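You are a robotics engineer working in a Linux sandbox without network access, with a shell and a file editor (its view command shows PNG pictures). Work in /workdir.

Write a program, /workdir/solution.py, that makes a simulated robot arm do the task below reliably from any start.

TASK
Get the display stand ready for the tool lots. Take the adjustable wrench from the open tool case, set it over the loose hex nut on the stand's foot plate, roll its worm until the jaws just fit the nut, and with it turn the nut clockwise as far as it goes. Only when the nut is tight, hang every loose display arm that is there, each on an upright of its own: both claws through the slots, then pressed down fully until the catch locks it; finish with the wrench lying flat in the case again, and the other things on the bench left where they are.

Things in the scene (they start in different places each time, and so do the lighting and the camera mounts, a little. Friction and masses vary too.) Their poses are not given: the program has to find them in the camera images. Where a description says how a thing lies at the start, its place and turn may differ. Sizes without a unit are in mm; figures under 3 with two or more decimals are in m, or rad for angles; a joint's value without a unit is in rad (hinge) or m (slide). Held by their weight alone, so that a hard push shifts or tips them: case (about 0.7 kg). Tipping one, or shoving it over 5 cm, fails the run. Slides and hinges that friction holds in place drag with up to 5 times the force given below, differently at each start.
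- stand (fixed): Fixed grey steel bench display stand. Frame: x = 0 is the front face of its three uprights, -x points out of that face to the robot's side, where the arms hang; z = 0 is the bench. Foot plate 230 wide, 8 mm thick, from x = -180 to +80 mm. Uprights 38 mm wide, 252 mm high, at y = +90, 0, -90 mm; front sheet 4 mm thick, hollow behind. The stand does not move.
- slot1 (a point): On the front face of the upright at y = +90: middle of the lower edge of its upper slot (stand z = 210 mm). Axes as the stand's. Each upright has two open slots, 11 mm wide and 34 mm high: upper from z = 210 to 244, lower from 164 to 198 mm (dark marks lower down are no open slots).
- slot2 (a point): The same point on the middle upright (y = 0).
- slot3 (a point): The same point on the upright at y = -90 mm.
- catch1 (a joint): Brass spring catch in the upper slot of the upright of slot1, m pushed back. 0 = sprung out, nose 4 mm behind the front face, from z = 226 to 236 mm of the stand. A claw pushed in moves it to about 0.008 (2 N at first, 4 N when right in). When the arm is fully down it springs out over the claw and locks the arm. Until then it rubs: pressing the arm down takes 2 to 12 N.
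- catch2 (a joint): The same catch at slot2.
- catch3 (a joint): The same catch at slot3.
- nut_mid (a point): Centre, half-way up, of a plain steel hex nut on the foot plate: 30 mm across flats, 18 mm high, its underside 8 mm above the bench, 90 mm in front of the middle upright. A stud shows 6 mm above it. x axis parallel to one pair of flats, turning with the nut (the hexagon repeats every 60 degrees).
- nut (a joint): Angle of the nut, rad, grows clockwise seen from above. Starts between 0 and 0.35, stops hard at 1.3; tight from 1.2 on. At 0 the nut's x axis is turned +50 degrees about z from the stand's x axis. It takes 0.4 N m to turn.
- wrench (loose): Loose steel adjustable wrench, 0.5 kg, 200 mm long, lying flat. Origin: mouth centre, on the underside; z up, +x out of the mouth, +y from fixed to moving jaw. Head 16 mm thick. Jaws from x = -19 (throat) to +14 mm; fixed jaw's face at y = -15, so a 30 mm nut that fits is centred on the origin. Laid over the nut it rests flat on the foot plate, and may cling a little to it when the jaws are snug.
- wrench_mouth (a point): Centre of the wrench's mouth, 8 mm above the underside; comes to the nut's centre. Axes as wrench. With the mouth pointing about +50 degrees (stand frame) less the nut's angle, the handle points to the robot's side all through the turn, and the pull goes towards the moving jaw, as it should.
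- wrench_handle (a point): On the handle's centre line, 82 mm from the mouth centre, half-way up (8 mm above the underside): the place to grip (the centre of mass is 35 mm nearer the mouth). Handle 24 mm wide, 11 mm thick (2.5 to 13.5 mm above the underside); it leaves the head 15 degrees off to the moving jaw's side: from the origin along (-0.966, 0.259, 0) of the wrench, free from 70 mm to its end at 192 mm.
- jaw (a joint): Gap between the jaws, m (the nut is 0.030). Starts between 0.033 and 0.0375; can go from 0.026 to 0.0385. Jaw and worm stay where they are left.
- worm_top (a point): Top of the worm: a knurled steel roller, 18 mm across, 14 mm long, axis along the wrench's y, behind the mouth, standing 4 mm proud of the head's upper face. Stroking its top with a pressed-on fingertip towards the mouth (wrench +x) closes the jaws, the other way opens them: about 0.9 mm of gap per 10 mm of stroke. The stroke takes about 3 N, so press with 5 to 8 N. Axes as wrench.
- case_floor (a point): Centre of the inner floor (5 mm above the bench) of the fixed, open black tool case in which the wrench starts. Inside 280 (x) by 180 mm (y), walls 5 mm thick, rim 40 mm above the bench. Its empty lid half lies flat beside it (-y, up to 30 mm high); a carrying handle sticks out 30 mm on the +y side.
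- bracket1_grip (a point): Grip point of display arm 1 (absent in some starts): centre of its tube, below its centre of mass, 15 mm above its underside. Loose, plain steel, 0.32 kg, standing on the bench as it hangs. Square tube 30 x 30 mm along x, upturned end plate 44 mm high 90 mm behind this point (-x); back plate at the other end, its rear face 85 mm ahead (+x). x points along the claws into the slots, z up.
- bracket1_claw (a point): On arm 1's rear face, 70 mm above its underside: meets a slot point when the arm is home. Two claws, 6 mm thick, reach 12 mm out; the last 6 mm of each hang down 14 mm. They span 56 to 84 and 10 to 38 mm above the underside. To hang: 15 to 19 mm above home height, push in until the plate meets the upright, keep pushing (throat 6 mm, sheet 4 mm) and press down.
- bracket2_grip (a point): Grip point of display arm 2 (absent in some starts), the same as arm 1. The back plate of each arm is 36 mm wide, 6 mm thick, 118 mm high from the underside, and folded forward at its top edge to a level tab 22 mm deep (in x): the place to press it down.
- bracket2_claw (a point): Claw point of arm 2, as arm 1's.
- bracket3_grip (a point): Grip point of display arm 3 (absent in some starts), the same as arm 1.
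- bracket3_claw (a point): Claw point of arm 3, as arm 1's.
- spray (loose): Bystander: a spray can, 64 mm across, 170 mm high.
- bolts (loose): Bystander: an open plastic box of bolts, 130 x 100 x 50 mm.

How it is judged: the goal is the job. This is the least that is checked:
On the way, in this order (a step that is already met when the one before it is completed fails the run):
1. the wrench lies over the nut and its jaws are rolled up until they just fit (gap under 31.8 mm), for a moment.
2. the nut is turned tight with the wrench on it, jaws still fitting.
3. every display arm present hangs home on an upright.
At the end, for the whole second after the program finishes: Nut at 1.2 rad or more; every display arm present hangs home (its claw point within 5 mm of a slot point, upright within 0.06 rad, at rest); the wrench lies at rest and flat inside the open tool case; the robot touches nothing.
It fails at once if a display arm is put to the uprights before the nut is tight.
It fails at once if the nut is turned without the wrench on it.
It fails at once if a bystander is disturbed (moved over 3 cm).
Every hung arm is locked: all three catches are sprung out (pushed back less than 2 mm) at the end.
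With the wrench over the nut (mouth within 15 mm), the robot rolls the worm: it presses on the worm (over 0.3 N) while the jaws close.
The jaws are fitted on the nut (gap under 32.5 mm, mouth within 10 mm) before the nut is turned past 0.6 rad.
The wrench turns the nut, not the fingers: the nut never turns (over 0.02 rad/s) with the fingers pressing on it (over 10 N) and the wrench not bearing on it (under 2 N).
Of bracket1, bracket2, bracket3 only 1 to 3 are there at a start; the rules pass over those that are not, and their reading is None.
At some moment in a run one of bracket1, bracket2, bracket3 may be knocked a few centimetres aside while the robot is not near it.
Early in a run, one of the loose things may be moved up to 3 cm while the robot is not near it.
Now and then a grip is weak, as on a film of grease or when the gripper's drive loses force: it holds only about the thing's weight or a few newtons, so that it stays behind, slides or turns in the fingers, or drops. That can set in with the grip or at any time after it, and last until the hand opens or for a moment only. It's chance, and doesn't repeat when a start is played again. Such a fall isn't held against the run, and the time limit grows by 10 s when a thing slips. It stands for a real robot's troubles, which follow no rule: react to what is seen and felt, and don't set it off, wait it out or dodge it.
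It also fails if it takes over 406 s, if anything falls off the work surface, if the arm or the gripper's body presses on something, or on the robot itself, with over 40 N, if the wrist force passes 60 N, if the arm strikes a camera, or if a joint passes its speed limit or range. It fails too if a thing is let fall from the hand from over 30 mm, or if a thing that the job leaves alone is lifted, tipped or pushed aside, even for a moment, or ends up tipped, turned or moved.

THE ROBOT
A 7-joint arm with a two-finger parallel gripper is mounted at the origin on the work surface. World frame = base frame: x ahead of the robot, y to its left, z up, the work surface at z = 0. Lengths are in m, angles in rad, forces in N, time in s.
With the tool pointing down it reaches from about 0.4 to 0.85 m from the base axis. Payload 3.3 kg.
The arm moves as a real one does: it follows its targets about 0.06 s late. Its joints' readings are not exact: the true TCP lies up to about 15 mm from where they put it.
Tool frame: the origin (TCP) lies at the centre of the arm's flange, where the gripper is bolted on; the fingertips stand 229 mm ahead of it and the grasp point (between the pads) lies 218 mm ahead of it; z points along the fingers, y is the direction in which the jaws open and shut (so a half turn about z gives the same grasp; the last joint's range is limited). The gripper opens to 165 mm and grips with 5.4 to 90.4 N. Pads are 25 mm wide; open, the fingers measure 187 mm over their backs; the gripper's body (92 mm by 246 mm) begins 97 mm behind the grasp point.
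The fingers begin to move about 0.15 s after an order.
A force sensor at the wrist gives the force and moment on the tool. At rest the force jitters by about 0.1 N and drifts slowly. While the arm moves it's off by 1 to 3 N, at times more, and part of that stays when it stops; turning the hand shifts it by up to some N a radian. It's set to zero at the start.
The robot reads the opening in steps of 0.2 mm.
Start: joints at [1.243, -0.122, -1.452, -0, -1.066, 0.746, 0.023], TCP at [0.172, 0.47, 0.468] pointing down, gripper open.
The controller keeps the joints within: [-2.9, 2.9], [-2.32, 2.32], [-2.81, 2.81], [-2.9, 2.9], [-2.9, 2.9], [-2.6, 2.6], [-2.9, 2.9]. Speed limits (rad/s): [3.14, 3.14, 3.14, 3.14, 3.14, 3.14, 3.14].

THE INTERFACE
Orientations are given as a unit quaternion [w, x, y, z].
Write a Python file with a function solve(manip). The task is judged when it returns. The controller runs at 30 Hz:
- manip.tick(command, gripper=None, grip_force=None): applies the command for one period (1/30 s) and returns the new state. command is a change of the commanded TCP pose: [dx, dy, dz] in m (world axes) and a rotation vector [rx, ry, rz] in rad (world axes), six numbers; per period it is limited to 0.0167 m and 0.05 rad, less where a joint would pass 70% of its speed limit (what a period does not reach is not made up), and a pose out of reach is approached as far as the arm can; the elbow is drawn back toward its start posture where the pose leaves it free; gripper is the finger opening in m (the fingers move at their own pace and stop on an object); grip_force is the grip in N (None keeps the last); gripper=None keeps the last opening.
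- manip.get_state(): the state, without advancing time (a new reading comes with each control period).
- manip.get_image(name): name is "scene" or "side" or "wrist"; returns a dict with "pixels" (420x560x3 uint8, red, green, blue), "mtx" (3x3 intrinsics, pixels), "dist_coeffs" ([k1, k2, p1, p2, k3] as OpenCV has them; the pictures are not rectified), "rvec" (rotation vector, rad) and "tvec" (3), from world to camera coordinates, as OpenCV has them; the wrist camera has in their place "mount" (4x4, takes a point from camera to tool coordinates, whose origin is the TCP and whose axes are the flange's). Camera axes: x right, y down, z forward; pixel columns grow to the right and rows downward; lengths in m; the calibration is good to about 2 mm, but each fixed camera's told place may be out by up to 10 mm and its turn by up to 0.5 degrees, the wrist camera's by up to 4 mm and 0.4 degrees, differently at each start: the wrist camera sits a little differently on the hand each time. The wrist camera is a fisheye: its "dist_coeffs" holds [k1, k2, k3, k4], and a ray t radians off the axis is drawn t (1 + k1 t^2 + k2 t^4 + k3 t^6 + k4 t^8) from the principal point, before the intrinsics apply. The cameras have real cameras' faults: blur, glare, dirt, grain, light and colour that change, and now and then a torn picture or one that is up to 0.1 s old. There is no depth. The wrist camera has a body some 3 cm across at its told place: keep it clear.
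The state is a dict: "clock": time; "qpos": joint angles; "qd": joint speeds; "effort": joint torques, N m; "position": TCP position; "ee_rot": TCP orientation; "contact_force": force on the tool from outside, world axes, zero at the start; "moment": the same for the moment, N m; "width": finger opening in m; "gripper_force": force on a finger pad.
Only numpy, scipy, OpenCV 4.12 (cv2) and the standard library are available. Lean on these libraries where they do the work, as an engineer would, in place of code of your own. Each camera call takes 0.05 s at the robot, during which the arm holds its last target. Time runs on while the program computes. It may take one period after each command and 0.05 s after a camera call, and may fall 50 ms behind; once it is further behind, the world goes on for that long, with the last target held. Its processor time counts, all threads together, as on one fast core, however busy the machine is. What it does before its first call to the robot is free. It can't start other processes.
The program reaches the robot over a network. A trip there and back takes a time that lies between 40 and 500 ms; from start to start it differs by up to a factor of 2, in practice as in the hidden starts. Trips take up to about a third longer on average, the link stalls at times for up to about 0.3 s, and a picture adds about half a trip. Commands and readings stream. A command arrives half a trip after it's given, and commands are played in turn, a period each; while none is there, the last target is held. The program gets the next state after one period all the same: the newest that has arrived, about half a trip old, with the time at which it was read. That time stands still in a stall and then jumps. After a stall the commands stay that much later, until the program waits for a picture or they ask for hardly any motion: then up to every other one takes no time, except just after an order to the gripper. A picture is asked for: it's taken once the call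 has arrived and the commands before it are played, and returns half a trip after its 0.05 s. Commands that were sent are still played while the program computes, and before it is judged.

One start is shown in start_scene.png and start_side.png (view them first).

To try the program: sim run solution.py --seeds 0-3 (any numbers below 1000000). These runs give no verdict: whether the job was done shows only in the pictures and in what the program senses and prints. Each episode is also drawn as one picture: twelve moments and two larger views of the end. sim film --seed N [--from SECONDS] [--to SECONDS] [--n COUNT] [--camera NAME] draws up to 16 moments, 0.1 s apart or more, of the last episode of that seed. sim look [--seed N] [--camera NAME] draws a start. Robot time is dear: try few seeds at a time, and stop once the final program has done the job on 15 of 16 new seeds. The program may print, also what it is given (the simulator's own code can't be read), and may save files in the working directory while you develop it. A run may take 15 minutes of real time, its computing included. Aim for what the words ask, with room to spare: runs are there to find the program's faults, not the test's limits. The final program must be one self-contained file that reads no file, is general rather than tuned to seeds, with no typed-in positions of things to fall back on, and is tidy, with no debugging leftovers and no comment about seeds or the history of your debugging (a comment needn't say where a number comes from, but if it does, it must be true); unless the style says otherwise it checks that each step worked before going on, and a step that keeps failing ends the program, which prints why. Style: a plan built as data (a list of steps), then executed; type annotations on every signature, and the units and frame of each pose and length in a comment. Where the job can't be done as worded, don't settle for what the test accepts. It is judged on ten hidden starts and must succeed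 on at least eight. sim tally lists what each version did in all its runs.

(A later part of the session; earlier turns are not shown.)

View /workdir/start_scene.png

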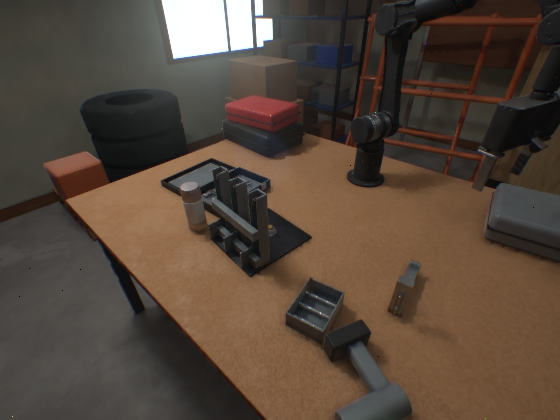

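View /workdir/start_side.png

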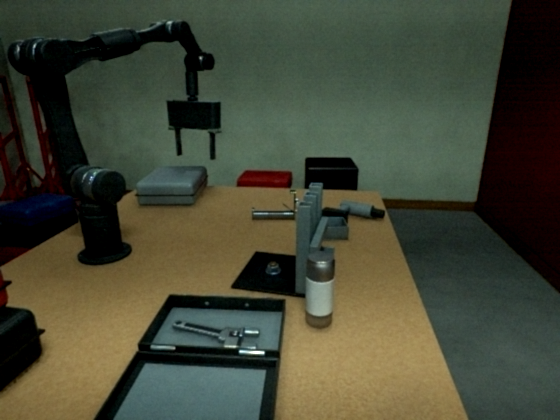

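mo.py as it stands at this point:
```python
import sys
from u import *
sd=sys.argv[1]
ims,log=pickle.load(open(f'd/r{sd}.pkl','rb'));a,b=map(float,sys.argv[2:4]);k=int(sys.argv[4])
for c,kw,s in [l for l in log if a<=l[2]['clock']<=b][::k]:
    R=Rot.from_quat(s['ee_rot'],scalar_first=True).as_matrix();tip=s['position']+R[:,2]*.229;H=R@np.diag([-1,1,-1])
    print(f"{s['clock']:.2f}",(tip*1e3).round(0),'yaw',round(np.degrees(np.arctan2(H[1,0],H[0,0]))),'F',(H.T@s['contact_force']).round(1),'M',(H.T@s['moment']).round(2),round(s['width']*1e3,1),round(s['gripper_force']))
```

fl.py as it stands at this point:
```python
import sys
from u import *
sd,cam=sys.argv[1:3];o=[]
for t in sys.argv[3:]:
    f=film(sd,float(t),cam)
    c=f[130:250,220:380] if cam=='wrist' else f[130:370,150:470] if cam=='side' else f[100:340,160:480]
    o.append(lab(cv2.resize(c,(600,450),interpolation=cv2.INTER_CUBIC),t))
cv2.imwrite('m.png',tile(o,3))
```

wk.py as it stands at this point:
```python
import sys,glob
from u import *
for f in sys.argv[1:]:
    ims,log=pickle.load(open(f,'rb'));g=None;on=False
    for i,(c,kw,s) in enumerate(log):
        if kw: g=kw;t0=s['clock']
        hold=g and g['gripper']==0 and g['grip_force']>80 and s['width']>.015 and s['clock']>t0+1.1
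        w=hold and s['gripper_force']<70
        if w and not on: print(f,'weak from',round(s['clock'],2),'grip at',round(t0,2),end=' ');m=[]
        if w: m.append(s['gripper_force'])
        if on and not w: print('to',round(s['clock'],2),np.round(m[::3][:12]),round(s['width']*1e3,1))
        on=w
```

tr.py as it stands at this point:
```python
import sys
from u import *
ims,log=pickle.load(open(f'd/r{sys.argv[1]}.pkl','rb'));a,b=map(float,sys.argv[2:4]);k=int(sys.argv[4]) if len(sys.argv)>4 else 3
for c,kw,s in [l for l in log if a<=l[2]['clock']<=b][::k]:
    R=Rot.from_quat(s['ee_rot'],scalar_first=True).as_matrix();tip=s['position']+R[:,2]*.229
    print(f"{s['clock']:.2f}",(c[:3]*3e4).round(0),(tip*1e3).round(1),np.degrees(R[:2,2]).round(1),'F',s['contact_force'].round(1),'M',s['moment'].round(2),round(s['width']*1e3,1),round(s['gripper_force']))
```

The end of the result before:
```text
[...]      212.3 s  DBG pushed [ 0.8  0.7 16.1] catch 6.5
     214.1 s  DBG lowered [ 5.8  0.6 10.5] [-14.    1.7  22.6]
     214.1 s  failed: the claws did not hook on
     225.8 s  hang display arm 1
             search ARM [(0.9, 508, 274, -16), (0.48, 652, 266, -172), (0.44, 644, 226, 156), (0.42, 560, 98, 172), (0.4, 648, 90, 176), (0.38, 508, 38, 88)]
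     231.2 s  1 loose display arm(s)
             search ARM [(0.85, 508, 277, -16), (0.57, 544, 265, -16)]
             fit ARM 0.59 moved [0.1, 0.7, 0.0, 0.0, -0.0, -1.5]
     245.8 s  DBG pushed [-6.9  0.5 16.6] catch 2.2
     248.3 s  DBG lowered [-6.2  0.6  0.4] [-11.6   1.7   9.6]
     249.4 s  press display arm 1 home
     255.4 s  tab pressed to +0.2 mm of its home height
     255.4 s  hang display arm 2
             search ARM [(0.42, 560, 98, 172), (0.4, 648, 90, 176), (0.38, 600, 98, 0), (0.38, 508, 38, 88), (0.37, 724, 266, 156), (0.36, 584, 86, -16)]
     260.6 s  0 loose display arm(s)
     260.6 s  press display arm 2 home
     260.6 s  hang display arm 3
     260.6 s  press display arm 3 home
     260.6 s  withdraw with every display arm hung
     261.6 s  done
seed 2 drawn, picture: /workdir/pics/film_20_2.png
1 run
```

```bash
cd /workdir && python3 mo.py 6 61 66.5 3; echo; python3 mo.py 2 113.5 118.5 3; grep -A1 "search CASE" d/out2.txt; sim tally | tail -5
```

```bash
cd /workdir && python3 fl.py 2 side 148.6 149.5 152 160 168 260
```

View /workdir/m.png

```text
61.01 [ 495. -104.   15.] yaw 24 F [3.4 3.7 1.2] M [ 0.66 -0.35 -0.01] 29.4 1
61.11 [ 494. -103.   15.] yaw 24 F [0.3 0.9 1.6] M [ 0.1  -0.09 -0.03] 23.5 85
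61.22 [ 494. -103.   14.] yaw 24 F [-0.4  0.1  2.1] M [-0.11  0.07  0.  ] 23.5 85
61.32 [ 494. -103.   14.] yaw 24 F [-1.8 -1.2  0.9] M [-0.47  0.33 -0.05] 23.5 85
61.41 [ 494. -102.   15.] yaw 24 F [-1.7 -1.6 -1.2] M [-0.49  0.34 -0.14] 23.5 85
61.50 [ 495. -102.   15.] yaw 24 F [-1.2 -0.5 -2.4] M [-0.3   0.25 -0.11] 23.5 85
61.58 [ 495. -102.   15.] yaw 24 F [-0.8 -0.3 -3.2] M [-0.2   0.23 -0.07] 23.5 85
61.71 [ 495. -101.   15.] yaw 24 F [-0.  -0.  -4.2] M [-0.08  0.2  -0.02] 23.5 85
61.82 [ 495. -101.   15.] yaw 24 F [-0.  -0.1 -4.4] M [-0.04  0.21  0.01] 23.5 85
61.89 [ 494. -101.   16.] yaw 24 F [-0.1  0.  -5.4] M [-0.06  0.2   0.01] 23.5 85
62.02 [ 495. -101.   19.] yaw 24 F [-0.2  0.3 -4.3] M [-0.03  0.23  0.02] 23.5 85
62.12 [ 496. -101.   22.] yaw 24 F [ 0.4 -0.8 -4.9] M [-0.07  0.2  -0.01] 23.5 85
62.21 [ 496. -101.   24.] yaw 24 F [ 0.8 -0.4 -5.2] M [-0.07  0.22 -0.01] 23.5 85
62.32 [ 496. -102.   27.] yaw 24 F [ 0.2  0.3 -5. ] M [-0.02  0.21 -0.  ] 23.5 85
62.38 [ 496. -102.   28.] yaw 24 F [ 0.2  0.4 -5. ] M [-0.05  0.23  0.02] 23.5 85
62.52 [ 496. -102.   32.] yaw 24 F [ 0.4 -0.2 -4.9] M [-0.04  0.22 -0.01] 23.5 85
62.59 [ 496. -102.   34.] yaw 24 F [ 0.1 -0.3 -4.9] M [-0.03  0.22 -0.  ] 23.5 85
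62.69 [ 496. -102.   36.] yaw 24 F [ 0.7  0.4 -4.9] M [-0.04  0.21 -0.01] 23.5 85
62.82 [ 496. -102.   39.] yaw 24 F [-0.  -0.5 -5. ] M [-0.03  0.23 -0.  ] 23.5 85
62.89 [ 496. -102.   41.] yaw 24 F [-0.1  0.1 -4.2] M [-0.03  0.24 -0.01] 23.5 85
63.02 [ 497. -102.   42.] yaw 24 F [ 0.1  0.1 -4.7] M [-0.02  0.23  0.  ] 23.5 85
63.10 [ 496. -102.   42.] yaw 24 F [ 0.3 -0.2 -4.8] M [-0.04  0.2  -0.01] 23.5 85
63.21 [ 496. -102.   42.] yaw 24 F [ 0.1 -0.2 -4.8] M [-0.05  0.22  0.  ] 23.5 85
63.31 [ 496. -102.   41.] yaw 24 F [ 0.1 -0.1 -4.7] M [-0.03  0.23 -0.02] 23.5 85
63.39 [ 496. -102.   41.] yaw 24 F [ 0.7 -0.3 -5. ] M [-0.07  0.17 -0.01] 23.5 85
63.50 [ 495. -102.   46.] yaw 24 F [-1.4  0.7 -7.1] M [ 0.    0.33 -0.01] 23.5 85
63.62 [ 496. -102.   59.] yaw 24 F [ 1.1  1.  -3.9] M [-0.05  0.22  0.01] 23.5 85
63.72 [ 497. -102.   70.] yaw 24 F [ 0.5  0.4 -3.8] M [-0.07  0.2  -0.  ] 23.5 85
63.81 [ 498. -102.   73.] yaw 24 F [ 0.2 -0.  -3.6] M [-0.06  0.18  0.02] 23.5 85
63.91 [ 497. -102.   73.] yaw 24 F [-0.1  0.2 -4.8] M [-0.03  0.24  0.  ] 23.5 85
64.01 [ 497. -102.   73.] yaw 24 F [-0.1  0.1 -5.4] M [-0.01  0.23  0.02] 23.5 85
64.12 [ 497. -102.   73.] yaw 24 F [-0.1  0.3 -5.1] M [-0.03  0.23  0.02] 23.5 85
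64.18 [ 497. -102.   73.] yaw 24 F [-0.1  0.2 -4.7] M [-0.04  0.22  0.01] 23.5 85
64.31 [ 497. -102.   73.] yaw 24 F [-0.1  0.4 -4.6] M [-0.03  0.25  0.02] 23.5 85
64.41 [ 497. -102.   73.] yaw 24 F [-1.2  1.1 -3.7] M [ 0.08  0.07 -0.  ] 23.5 85
64.50 [ 497. -101.   73.] yaw 24 F [-0.2  0.5 -5.7] M [-0.    0.14  0.  ] 23.5 85
64.62 [ 496. -100.   73.] yaw 23 F [-0.3  0.4 -4.4] M [-0.    0.23  0.02] 23.5 85
64.72 [496. -99.  72.] yaw 24 F [-0.4  0.4 -4.1] M [-0.03  0.21  0.01] 23.5 85
64.80 [496. -99.  70.] yaw 24 F [-0.5  0.6 -4.5] M [-0.03  0.24  0.01] 23.5 85
64.90 [496. -99.  66.] yaw 24 F [ 0.9  0.1 -5.3] M [-0.03  0.18  0.  ] 23.5 85
65.01 [496. -99.  62.] yaw 24 F [ 0.7 -0.  -6. ] M [-0.04  0.19 -0.  ] 23.5 85
65.08 [496. -99.  58.] yaw 24 F [-0.2 -0.5 -4.3] M [-0.02  0.2  -0.  ] 23.5 85
65.20 [496. -99.  51.] yaw 24 F [ 0.1 -0.1 -5.5] M [-0.02  0.21  0.  ] 23.5 85
65.32 [496. -99.  44.] yaw 24 F [-0.1 -0.2 -4.8] M [-0.04  0.22  0.  ] 23.5 85
65.41 [496. -99.  39.] yaw 24 F [-0.2 -0.2 -4.8] M [-0.04  0.22 -0.  ] 23.5 85
65.52 [496. -99.  33.] yaw 24 F [-0.5 -0.7 -5.3] M [-0.03  0.19  0.  ] 23.5 85
65.59 [ 496. -100.   29.] yaw 24 F [-2.9  1.5  0.8] M [0.05 0.26 0.01] 23.5 85
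65.71 [ 496. -101.   26.] yaw 24 F [-5.5  1.3  5.8] M [0.35 0.44 0.2 ] 23.5 85
65.81 [ 495. -100.   23.] yaw 24 F [-6.6  2.5  5.7] M [0.37 0.53 0.15] 23.5 85
65.92 [ 495. -100.   22.] yaw 24 F [-6.2  2.5  5.9] M [0.35 0.56 0.14] 23.5 85
66.02 [ 495. -100.   22.] yaw 24 F [-6.4  2.4  6.3] M [0.37 0.59 0.14] 23.5 85
66.11 [ 495. -100.   22.] yaw 24 F [-6.6  2.4  6.3] M [0.37 0.6  0.15] 23.5 85
66.19 [ 495. -100.   22.] yaw 24 F [-6.6  2.6  6.3] M [0.37 0.61 0.17] 23.5 85
66.32 [ 495. -100.   22.] yaw 24 F [-6.6  2.5  6.3] M [0.36 0.59 0.14] 23.5 85
66.41 [ 495. -100.   22.] yaw 24 F [-6.6  2.4  6.3] M [0.36 0.62 0.15] 23.5 85
66.50 [ 495. -100.   22.] yaw 24 F [-6.5  2.5  6.3] M [0.36 0.58 0.16] 23.5 85

113.50 [517.  61.  42.] yaw -50 F [-0.2 -0.1 -0.5] M [-0.02 -0.02  0.01] 55.9 0
113.59 [517.  61.  40.] yaw -50 F [-0.2 -0.4 -0.6] M [-0.01 -0.01  0.01] 55.9 0
113.69 [517.  61.  38.] yaw -50 F [-0.7  0.1 -0.5] M [-0.02 -0.01  0.01] 55.9 0
113.80 [517.  61.  35.] yaw -50 F [ 0.1 -0.7  0.4] M [ 0.   -0.01 -0.  ] 55.9 0
113.90 [517.  61.  33.] yaw -50 F [-0.3  0.1  0.4] M [-0.01 -0.   -0.  ] 55.9 0
113.99 [517.  61.  31.] yaw -50 F [-0.3 -0.4 -0.2] M [-0.   -0.03  0.01] 55.9 0
114.07 [517.  61.  29.] yaw -50 F [-0.1 -0.5 -0.2] M [-0.03 -0.01  0.  ] 55.9 0
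114.17 [517.  61.  27.] yaw -50 F [-0.4 -0.   0. ] M [-0.01 -0.01 -0.  ] 55.9 0
114.29 [517.  61.  24.] yaw -50 F [-0.1 -0.3  0.3] M [ 0.01 -0.01  0.  ] 55.9 0
114.39 [517.  61.  22.] yaw -50 F [-0.4 -0.2  0.2] M [-0.   -0.02  0.  ] 55.9 0
114.50 [517.  61.  20.] yaw -50 F [ 0.2 -0.2  0.1] M [-0.01 -0.01 -0.01] 55.9 0
114.57 [517.  61.  19.] yaw -50 F [-0.1 -0.3 -0.4] M [-0.02 -0.02  0.  ] 55.9 0
114.69 [517.  61.  18.] yaw -50 F [ 0.1 -0.4 -0.7] M [ 0.   -0.01 -0.  ] 55.9 0
114.79 [517.  61.  18.] yaw -50 F [ 0.1 -0.5 -0.3] M [-0.01 -0.01 -0.01] 55.9 0
114.88 [517.  61.  17.] yaw -50 F [-0.  -0.2 -0. ] M [-0.   -0.02 -0.01] 55.9 0
114.99 [517.  61.  16.] yaw -50 F [-0.1 -0.4  0.1] M [-0.   -0.03  0.01] 55.9 0
115.09 [517.  61.  15.] yaw -50 F [-0.1  0.2  0.2] M [-0.02 -0.01 -0.  ] 55.9 0
115.18 [517.  61.  15.] yaw -49 F [-0.3 -0.6  4.1] M [0.01 0.02 0.01] 55.9 2
115.28 [517.  61.  15.] yaw -49 F [-0.5 -0.6  7.4] M [0.06 0.05 0.01] 55.9 4
115.39 [517.  61.  15.] yaw -49 F [-1.4 -1.7 11.4] M [-0.04  0.21  0.03] 55.9 6
115.46 [517.  61.  15.] yaw -49 F [-1.3 -1.8 11.6] M [-0.05  0.22  0.01] 55.9 6
115.59 [517.  61.  15.] yaw -49 F [-1.3 -1.9 11.7] M [-0.04  0.24  0.02] 55.9 6
115.61 [517.  61.  15.] yaw -49 F [-1.3 -2.  11.6] M [-0.04  0.25  0.03] 55.9 6
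115.61 [517.  61.  15.] yaw -49 F [-1.3 -2.  11.6] M [-0.04  0.25  0.03] 55.9 6
115.89 [517.  61.  15.] yaw -49 F [-0.9 -1.2 11.1] M [0.11 0.1  0.02] 55.9 6
115.99 [517.  61.  15.] yaw -49 F [-0.8 -1.  11. ] M [ 0.16  0.09 -0.01] 55.9 6
116.08 [517.  61.  15.] yaw -49 F [-0.8 -0.9 10.6] M [0.18 0.1  0.01] 55.9 5
116.17 [517.  61.  15.] yaw -49 F [-1.5 -0.4  9.5] M [0.31 0.31 0.05] 55.9 5
116.29 [517.  61.  15.] yaw -49 F [-1.9 -0.2  9.4] M [0.34 0.38 0.06] 55.9 5
116.38 [519.  61.  15.] yaw -49 F [-1.7  3.   3.7] M [0.86 0.21 0.03] 51.7 2
116.49 [518.  61.  15.] yaw -49 F [-1.   4.   2.7] M [ 0.73  0.03 -0.01] 27.4 1
116.59 [518.  61.  15.] yaw -50 F [0.1 1.6 3.1] M [ 0.69 -0.08 -0.01] 23.5 85
116.69 [518.  61.  15.] yaw -50 F [0.8 2.3 1.1] M [ 0.82 -0.24  0.08] 23.5 85
116.79 [516.  60.  15.] yaw -50 F [0.5 0.9 0.4] M [ 0.46 -0.18  0.08] 23.9 18
116.88 [516.  60.  15.] yaw -50 F [ 0.7  1.3 -1. ] M [ 0.48 -0.14  0.08] 23.9 17
116.97 [516.  60.  15.] yaw -50 F [ 0.2  1.3 -2. ] M [ 0.47 -0.06  0.09] 23.9 17
117.09 [516.  60.  15.] yaw -50 F [ 0.1  0.9 -1.7] M [ 0.39 -0.01  0.09] 23.9 17
117.19 [516.  60.  16.] yaw -50 F [-0.3  0.6 -1.8] M [ 0.31 -0.    0.08] 23.9 17
117.28 [516.  60.  16.] yaw -50 F [-0.2  0.7 -1.7] M [ 0.29 -0.01  0.07] 23.9 17
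117.39 [516.  60.  16.] yaw -50 F [-0.1  0.4 -1.5] M [ 0.23 -0.01  0.07] 23.9 17
117.48 [516.  60.  17.] yaw -50 F [-0.2  1.  -1.7] M [ 0.28 -0.01  0.06] 23.9 17
117.59 [516.  60.  20.] yaw -50 F [-0.5 -0.6 -1.2] M [ 0.1  -0.03  0.07] 23.8 17
117.67 [516.  60.  22.] yaw -50 F [-0.3 -0.5 -1.2] M [ 0.01 -0.03  0.05] 23.8 17
117.79 [516.  60.  25.] yaw -50 F [-0.  -0.4 -1.2] M [-0.09 -0.01  0.04] 23.5 17
117.89 [518.  60.  28.] yaw -50 F [-2.4  1.7  1.2] M [0.17 0.14 0.  ] 10.0 0
117.94 [518.  60.  29.] yaw -50 F [-0.3 -0.2  0.8] M [-0.02 -0.06  0.  ] 3.4 0
118.08 [517.  59.  32.] yaw -50 F [-0.4 -0.2 -0.8] M [-0.01 -0.01 -0.01] 0.5 0
118.18 [517.  59.  33.] yaw -50 F [ 0.  -0.4 -0.1] M [-0.01 -0.01  0.  ] 0.5 0
118.28 [517.  59.  33.] yaw -50 F [-0.2 -0.5 -0.2] M [-0.02 -0.02  0.  ] 0.5 0
118.38 [517.  59.  33.] yaw -50 F [ 0.2 -0.5 -0.3] M [-0.01 -0.03  0.  ] 0.5 0
118.49 [517.  59.  33.] yaw -50 F [ 0.2 -0.3 -0.3] M [-0.   -0.03 -0.01] 0.5 0
             search CASE [(0.81, 460, -354, 6), (0.48, 466, -456, 6)]
       6.1 s  gauge the stand
--
             search CASE [(0.9, 454, -368, 6), (0.44, 458, -420, 6)]
             fit CASE 0.69 moved [-2.8, 0.2, -2.3, 0.3, 0.0, 0.6]
--
             search CASE [(0.92, 453, -386, 3), (0.87, 453, -370, 3)]
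             fit CASE 0.52 moved [1.9, -1.6, -0.9, 0.0, 0.0, -0.6]
--
             search CASE [(0.9, 449, -389, 4), (0.39, 445, -337, 4)]
             fit CASE 0.59 moved [-1.7, -1.7, -1.9, 0.3, 0.0, -0.1]
version 12, dev6.py: 1 runs, on seeds 6; peak wrist force 30 N, highest fall 0 mm, largest shift of a thing to be left alone 0 mm
version 13, dev5.py: 1 runs, on seeds 5; peak wrist force 35 N, highest fall 0 mm, largest shift of a thing to be left alone 0 mm
version 14, dev2.py: 1 runs, on seeds 2; peak wrist force 28 N, highest fall 80 mm, largest shift of a thing to be left alone 0 mm
version 15, dev6.py: 1 runs, on seeds 6; peak wrist force 41 N, highest fall 1 mm, largest shift of a thing to be left alone 0 mm
The program as it stands hasn't run.
```

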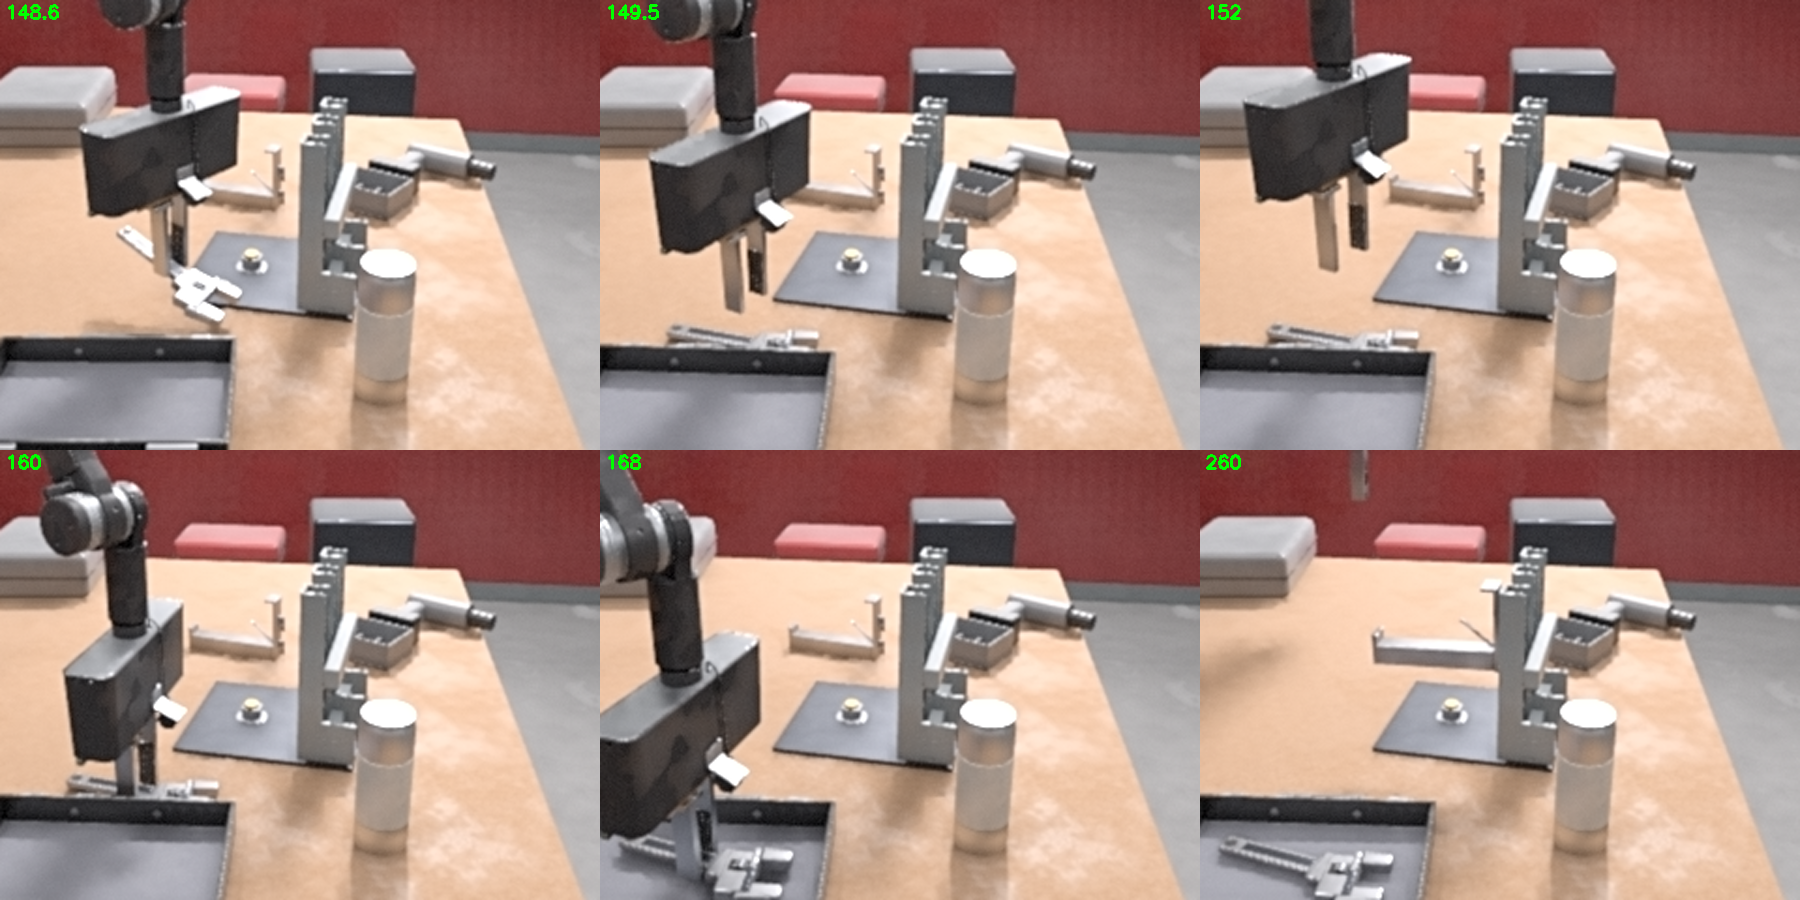

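```bash
cd /workdir && python3 mo.py 2 146.8 149.6 2; python3 wk.py d/r2.pkl d/r5.pkl d/r6.pkl;  python3 tr.py 2 209.5 214.5 3 | cut -c1-140
```

```text
146.82 [511.  43.  72.] yaw -47 F [ 0.6 -0.1 -4.5] M [0.04 0.17 0.01] 23.0 85
146.89 [511.  39.  72.] yaw -47 F [ 0.1  0.7 -5.1] M [ 0.03  0.18 -0.01] 23.0 85
146.96 [510.  35.  72.] yaw -47 F [-0.7 -0.6 -4.3] M [0.04 0.18 0.01] 23.0 85
147.03 [509.  31.  72.] yaw -46 F [ 0.2  1.1 -4.6] M [ 0.05  0.19 -0.  ] 23.0 85
147.10 [509.  26.  72.] yaw -46 F [ 0.5  0.7 -5.2] M [0.04 0.19 0.01] 23.0 85
147.16 [508.  21.  72.] yaw -45 F [-0.5  1.2 -5.3] M [0.03 0.18 0.  ] 23.0 85
147.22 [507.  16.  72.] yaw -45 F [-0.6  0.3 -4.4] M [0.04 0.17 0.  ] 23.0 85
147.30 [506.  10.  72.] yaw -44 F [ 0.5 -1.  -3.7] M [ 0.03  0.17 -0.  ] 23.0 85
147.34 [505.   6.  72.] yaw -44 F [ 0.2  0.3 -5.7] M [ 0.04  0.18 -0.  ] 23.0 85
147.42 [504.  -1.  72.] yaw -43 F [-0.7  1.3 -5.4] M [ 0.02  0.17 -0.01] 23.0 85
147.49 [503.  -8.  72.] yaw -42 F [-0.8 -0.1 -5.6] M [ 0.02  0.16 -0.  ] 23.0 85
147.56 [501. -14.  72.] yaw -42 F [ 0.3  1.3 -4.6] M [ 0.03  0.17 -0.  ] 23.0 85
147.62 [500. -20.  72.] yaw -41 F [ 0.  -1.  -4.7] M [0.02 0.17 0.01] 23.0 85
147.69 [498. -28.  72.] yaw -40 F [ 0.6  0.  -5.6] M [ 0.    0.19 -0.  ] 23.0 85
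147.77 [497. -36.  72.] yaw -40 F [-0.6 -1.5 -5.4] M [ 0.04  0.17 -0.01] 23.0 85
147.81 [497. -41.  72.] yaw -39 F [ 1.   0.2 -5. ] M [ 0.02  0.16 -0.  ] 23.0 85
147.88 [495. -48.  72.] yaw -39 F [ 0.   0.3 -4.7] M [ 0.02  0.16 -0.  ] 23.0 85
147.96 [494. -58.  72.] yaw -38 F [-0.1  0.6 -4.5] M [0.02 0.17 0.  ] 23.0 85
148.03 [492. -66.  72.] yaw -37 F [ 0.1 -0.3 -3.9] M [0.01 0.16 0.  ] 23.0 85
148.09 [491. -73.  72.] yaw -36 F [ 0.4  0.3 -3.9] M [ 0.01  0.16 -0.01] 23.0 85
148.17 [490. -82.  72.] yaw -35 F [ 0.3 -1.3 -5.3] M [ 0.01  0.14 -0.  ] 23.0 85
148.23 [488. -91.  72.] yaw -34 F [ 0.9  0.2 -5.1] M [0.01 0.14 0.  ] 23.0 85
148.28 [487. -97.  72.] yaw -34 F [ 1.3  0.6 -5.7] M [0.01 0.14 0.01] 23.0 85
148.37 [ 485. -107.   72.] yaw -33 F [ 0.2 -0.7 -3. ] M [ 0.02  0.15 -0.01] 23.0 85
148.43 [ 483. -114.   72.] yaw -32 F [ 0.1  0.4 -4.1] M [ 0.01  0.13 -0.01] 23.0 85
148.47 [ 482. -119.   71.] yaw -32 F [ 0.1  1.2 -5.1] M [-0.01  0.19 -0.01] 23.0 85
148.54 [ 480. -129.   71.] yaw -31 F [-0.4 -0.1 -5.3] M [-0.01  0.17 -0.01] 23.0 85
148.62 [ 478. -139.   71.] yaw -30 F [-0.6 -0.  -4.7] M [-0.02  0.15  0.01] 23.0 85
148.68 [ 477. -147.   71.] yaw -29 F [ 0.7 -0.5 -3. ] M [-0.01  0.15  0.01] 23.0 85
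148.75 [ 476. -155.   71.] yaw -28 F [ 0.5  0.8 -5.6] M [-0.02  0.15 -0.  ] 23.0 85
148.83 [ 474. -166.   71.] yaw -27 F [-1.3  1.3 -3.8] M [-0.02  0.16  0.01] 23.0 85
148.90 [ 473. -174.   71.] yaw -26 F [-0.5  0.  -4.7] M [-0.01  0.15  0.  ] 23.0 85
148.96 [ 472. -182.   71.] yaw -26 F [-0.5 -0.1 -5.5] M [-0.03  0.15  0.01] 23.0 85
149.03 [ 471. -189.   71.] yaw -24 F [-1.1  6.  -5.2] M [1.3  0.33 0.46] 23.0 85
149.07 [ 470. -195.   71.] yaw -24 F [ 0.3  5.7 -5.9] M [1.   0.23 0.4 ] 23.0 85
149.12 [ 469. -200.   71.] yaw -23 F [-0.9  4.5 -5.1] M [0.9  0.2  0.36] 23.0 85
149.12 [ 469. -200.   71.] yaw -23 F [-0.9  4.5 -5.1] M [0.9  0.2  0.36] 23.0 85
149.12 [ 469. -200.   71.] yaw -23 F [-0.9  4.5 -5.1] M [0.9  0.2  0.36] 23.0 85
149.35 [ 467. -230.   72.] yaw -22 F [ 3.6 -2.1 -2.2] M [-0.2  -0.31  0.  ] 31.3 0
149.43 [ 468. -230.   73.] yaw -22 F [-0.5  0.6 -1. ] M [ 0.03 -0.02 -0.01] 35.3 0
149.50 [ 469. -228.   73.] yaw -21 F [-0.8  0.8 -0.3] M [ 0.04 -0.01  0.  ] 35.8 0
149.56 [ 469. -228.   72.] yaw -21 F [-0.1  0.  -0.3] M [-0.01 -0.01  0.  ] 35.9 0
d/r2.pkl weak from 117.03 grip at 115.92 to 117.89 [17. 17. 17. 17. 17. 17. 17. 17. 17.] 10.0
d/r2.pkl weak from 143.43 grip at 142.32 to 145.32 [65. 66. 66. 66. 66. 66. 66. 66. 66. 66. 66. 66.] 23.1
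d/r6.pkl weak from 64.45 grip at 60.53 to 64.48 [48.] 23.5
209.53 [34. -1. -3.] [535.1 -97.4 174.4] [0. 0.] F [ 0.2  0.2 -3.1] M [-0.05  0.02 -0.01] 30.0 5
209.65 [16. -0. -1.] [535.5 -97.3 174.4] [-0.1  0. ] F [-0.4  0.2 -2.7] M [-0.04  0.05 -0.01] 30.0 5
209.75 [0. 0. 0.] [537.9 -97.2 174.1] [-0.2  0. ] F [-1.1  0.8 -2.7] M [-0.03  0.06  0.  ] 30.0 5
209.85 [0. 0. 0.] [543.3 -97.6 173.7] [ 0.1 -0. ] F [ 2.7 -0.2 -3.6] M [-0.1  -0.23 -0.  ] 30.0 5
209.95 [0. 0. 0.] [544.6 -97.6 173.6] [0.1 0. ] F [ 0.  -0.1 -2.5] M [-0.03  0.    0.01] 30.0 5
210.03 [0. 0. 0.] [544.3 -97.5 173.7] [0.1 0. ] F [-0.3  0.1 -2.5] M [-0.05  0.01  0.  ] 30.0 5
210.07 [0. 0. 0.] [544.2 -97.5 173.6] [0.1 0. ] F [-0.5  0.3 -2.7] M [-0.03  0.01  0.  ] 30.0 5
210.24 [14. -1.  0.] [544.1 -97.5 173.6] [0. 0.] F [-0.6 -0.  -2.6] M [-0.03  0.01  0.02] 30.0 5
210.36 [14. -1.  0.] [544.  -97.4 173.6] [0. 0.] F [-0.4 -0.  -2.5] M [-0.04  0.02  0.01] 30.0 5
210.45 [14. -1.  0.] [544.2 -97.5 173.8] [0. 0.] F [-0.6  0.2 -2.4] M [-0.03  0.03 -0.  ] 30.0 5
210.55 [14. -1.  0.] [545.1 -97.6 173.8] [-0.  0.] F [-0.9  0.  -2.6] M [-0.01  0.02  0.  ] 30.0 5
210.65 [14. -1.  0.] [546.6 -97.8 173.8] [-0.  0.] F [-0.4 -0.2 -2.4] M [-0.03  0.   -0.01] 30.0 5
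210.75 [14. -1.  0.] [548.2 -97.9 173.8] [-0.  0.] F [ 0.1  0.5 -2.9] M [-0.04  0.01 -0.01] 30.0 5
210.82 [14. -1.  0.] [549.3 -98.  173.7] [-0.  0.] F [-0.1  0.  -2.5] M [-0.03  0.01  0.01] 30.0 5
210.94 [14. -1.  0.] [551.  -98.1 173.7] [0. 0.] F [-0.3  0.3 -2.9] M [-0.04  0.01  0.02] 30.0 5
211.04 [14. -1.  0.] [552.1 -98.2 173.7] [-0.  0.] F [-0.4  0.2 -2.8] M [-0.05  0.03  0.  ] 30.0 5
211.16 [14. -1.  0.] [552.2 -98.1 173.7] [-0.2  0.1] F [-0.3  0.  -2.8] M [-0.05  0.06 -0.02] 30.0 5
211.22 [14. -1.  0.] [552.4 -98.1 173.4] [-0.3  0.1] F [-2.3  0.4 -3.2] M [0.01 0.4  0.01] 30.0 5
211.36 [14. -1.  0.] [554.6 -98.5 173.2] [-0.3  0.1] F [-2.8  0.1 -3.4] M [0.02 0.51 0.03] 30.0 5
211.44 [14. -1.  0.] [556.  -98.6 173.1] [-0.2  0.1] F [-2.3  0.2 -4.1] M [0.01 0.61 0.01] 30.0 5
211.55 [14. -1.  0.] [557.7 -98.7 173.1] [-0.2  0.1] F [-3.2  0.1 -3.7] M [0.03 0.74 0.01] 30.0 5
211.63 [14. -1.  0.] [559.  -98.8 173.1] [-0.2  0.1] F [-3.8  0.  -4.2] M [ 0.05  0.84 -0.  ] 30.0 5
211.76 [14. -1.  0.] [560.4 -98.8 173.1] [-0.2  0.1] F [-5.8  0.8 -4. ] M [ 0.14  1.21 -0.01] 30.0 5
211.86 [14. -1.  0.] [560.9 -98.7 172.9] [-0.4  0.1] F [-6.   0.8 -4.1] M [0.17 1.45 0.01] 30.0 5
211.93 [14. -1.  0.] [561.5 -98.8 172.8] [-0.4  0.1] F [-6.4  1.  -3.5] M [0.18 1.48 0.02] 30.0 5
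212.05 [14. -1.  0.] [563.2 -98.9 172.8] [-0.4  0.1] F [-6.7  0.5 -3.6] M [0.17 1.5  0.02] 30.0 5
212.15 [14. -1.  0.] [564.6 -99.  172.8] [-0.4  0.1] F [-6.8  1.  -3.9] M [0.17 1.49 0.02] 30.0 5
212.26 [14. -1.  0.] [566.1 -99.1 172.8] [-0.4  0.1] F [-6.5  1.  -3.6] M [0.17 1.5  0.03] 30.0 5
212.34 [14. -1.  0.] [567.2 -99.2 172.8] [-0.4  0.1] F [-7.1  1.2 -3.8] M [0.17 1.49 0.01] 30.0 5
212.46 [-6.  0. -0.] [568.8 -99.4 172.8] [-0.4  0.1] F [-7.3  1.2 -3.6] M [0.18 1.51 0.02] 30.0 5
212.56 [-8.  1. -0.] [570.2 -99.5 172.8] [-0.4  0.1] F [-6.9  1.  -3.9] M [0.19 1.51 0.01] 30.0 5
212.65 [-6.  0.  0.] [571.3 -99.6 172.8] [-0.4  0.1] F [-6.1  0.9 -3.7] M [0.18 1.45 0.02] 30.0 5
212.74 [  0.   0. -16.] [571.3 -99.6 172.8] [-0.4  0.1] F [-6.1  0.7 -4.2] M [0.18 1.42 0.02] 30.0 5
212.85 [  0.   0. -16.] [571.3 -99.6 172.8] [-0.4  0.1] F [-6.2  0.9 -4.4] M [0.17 1.41 0.01] 30.0 5
212.95 [  0.   0. -16.] [571.5 -99.6 173.1] [-0.3  0.1] F [-5.2  0.9 -4. ] M [0.14 1.22 0.02] 30.0 5
213.04 [  0.   0. -16.] [571.6 -99.6 172.4] [-0.3  0.1] F [-5.1  0.4 -3.4] M [0.13 1.12 0.  ] 30.0 5
213.15 [  0.   0. -16.] [571.8 -99.7 171.1] [-0.3  0.1] F [-6.6  0.7  0.4] M [0.14 1.17 0.01] 30.0 5
213.26 [  0.   0. -16.] [571.8 -99.7 170.2] [-0.2  0.1] F [-7.2  0.7  0.6] M [0.13 1.22 0.  ] 30.0 5
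213.35 [  0.   0. -16.] [571.8 -99.7 169. ] [-0.2  0.1] F [-7.2 -0.1  0.7] M [ 0.1   1.22 -0.  ] 30.0 5
213.45 [  0.   0. -16.] [571.8 -99.7 168.4] [-0.2  0. ] F [-8.9  1.3  6.5] M [0.16 1.36 0.01] 30.0 5
213.55 [  0.   0. -16.] [571.8 -99.7 168.1] [-0.1  0. ] F [-10.7   1.4  10.6] M [0.2  1.5  0.02] 30.0 5
213.65 [ 0.  0. -3.] [571.9 -99.7 167.8] [-0.1  0. ] F [-11.8   1.9  14.7] M [0.23 1.6  0.02] 30.0 5
213.76 [0. 0. 0.] [572.  -99.8 167.4] [-0.  0.] F [-13.9   1.8  18.6] M [0.25 1.67 0.02] 30.0 5
213.84 [0. 0. 0.] [572.2 -99.8 167.2] [0.1 0. ] F [-14.4   2.   20.5] M [0.25 1.72 0.  ] 30.0 5
213.95 [0. 0. 0.] [572.2 -99.8 167.2] [0.1 0. ] F [-14.7   2.   20.3] M [0.27 1.75 0.02] 30.0 5
214.04 [0. 0. 0.] [572.2 -99.8 167.2] [0.1 0. ] F [-14.5   2.   20. ] M [0.26 1.74 0.03] 30.0 5
214.16 [0. 0. 0.] [572.2 -99.8 167.1] [0.1 0. ] F [-14.6   2.   19.9] M [0.26 1.75 0.01] 30.0 5
214.25 [0. 0. 0.] [572.2 -99.8 167.2] [0.1 0. ] F [-14.5   2.1  20.1] M [0.28 1.75 0.01] 30.0 5
214.36 [0. 0. 0.] [572.2 -99.8 167.1] [0.1 0. ] F [-14.5   2.1  20.1] M [0.27 1.76 0.02] 30.0 5
214.46 [0. 0. 0.] [572.2 -99.8 167.1] [0.1 0. ] F [-14.6   2.   20.1] M [0.26 1.76 0.01] 30.0 5
```

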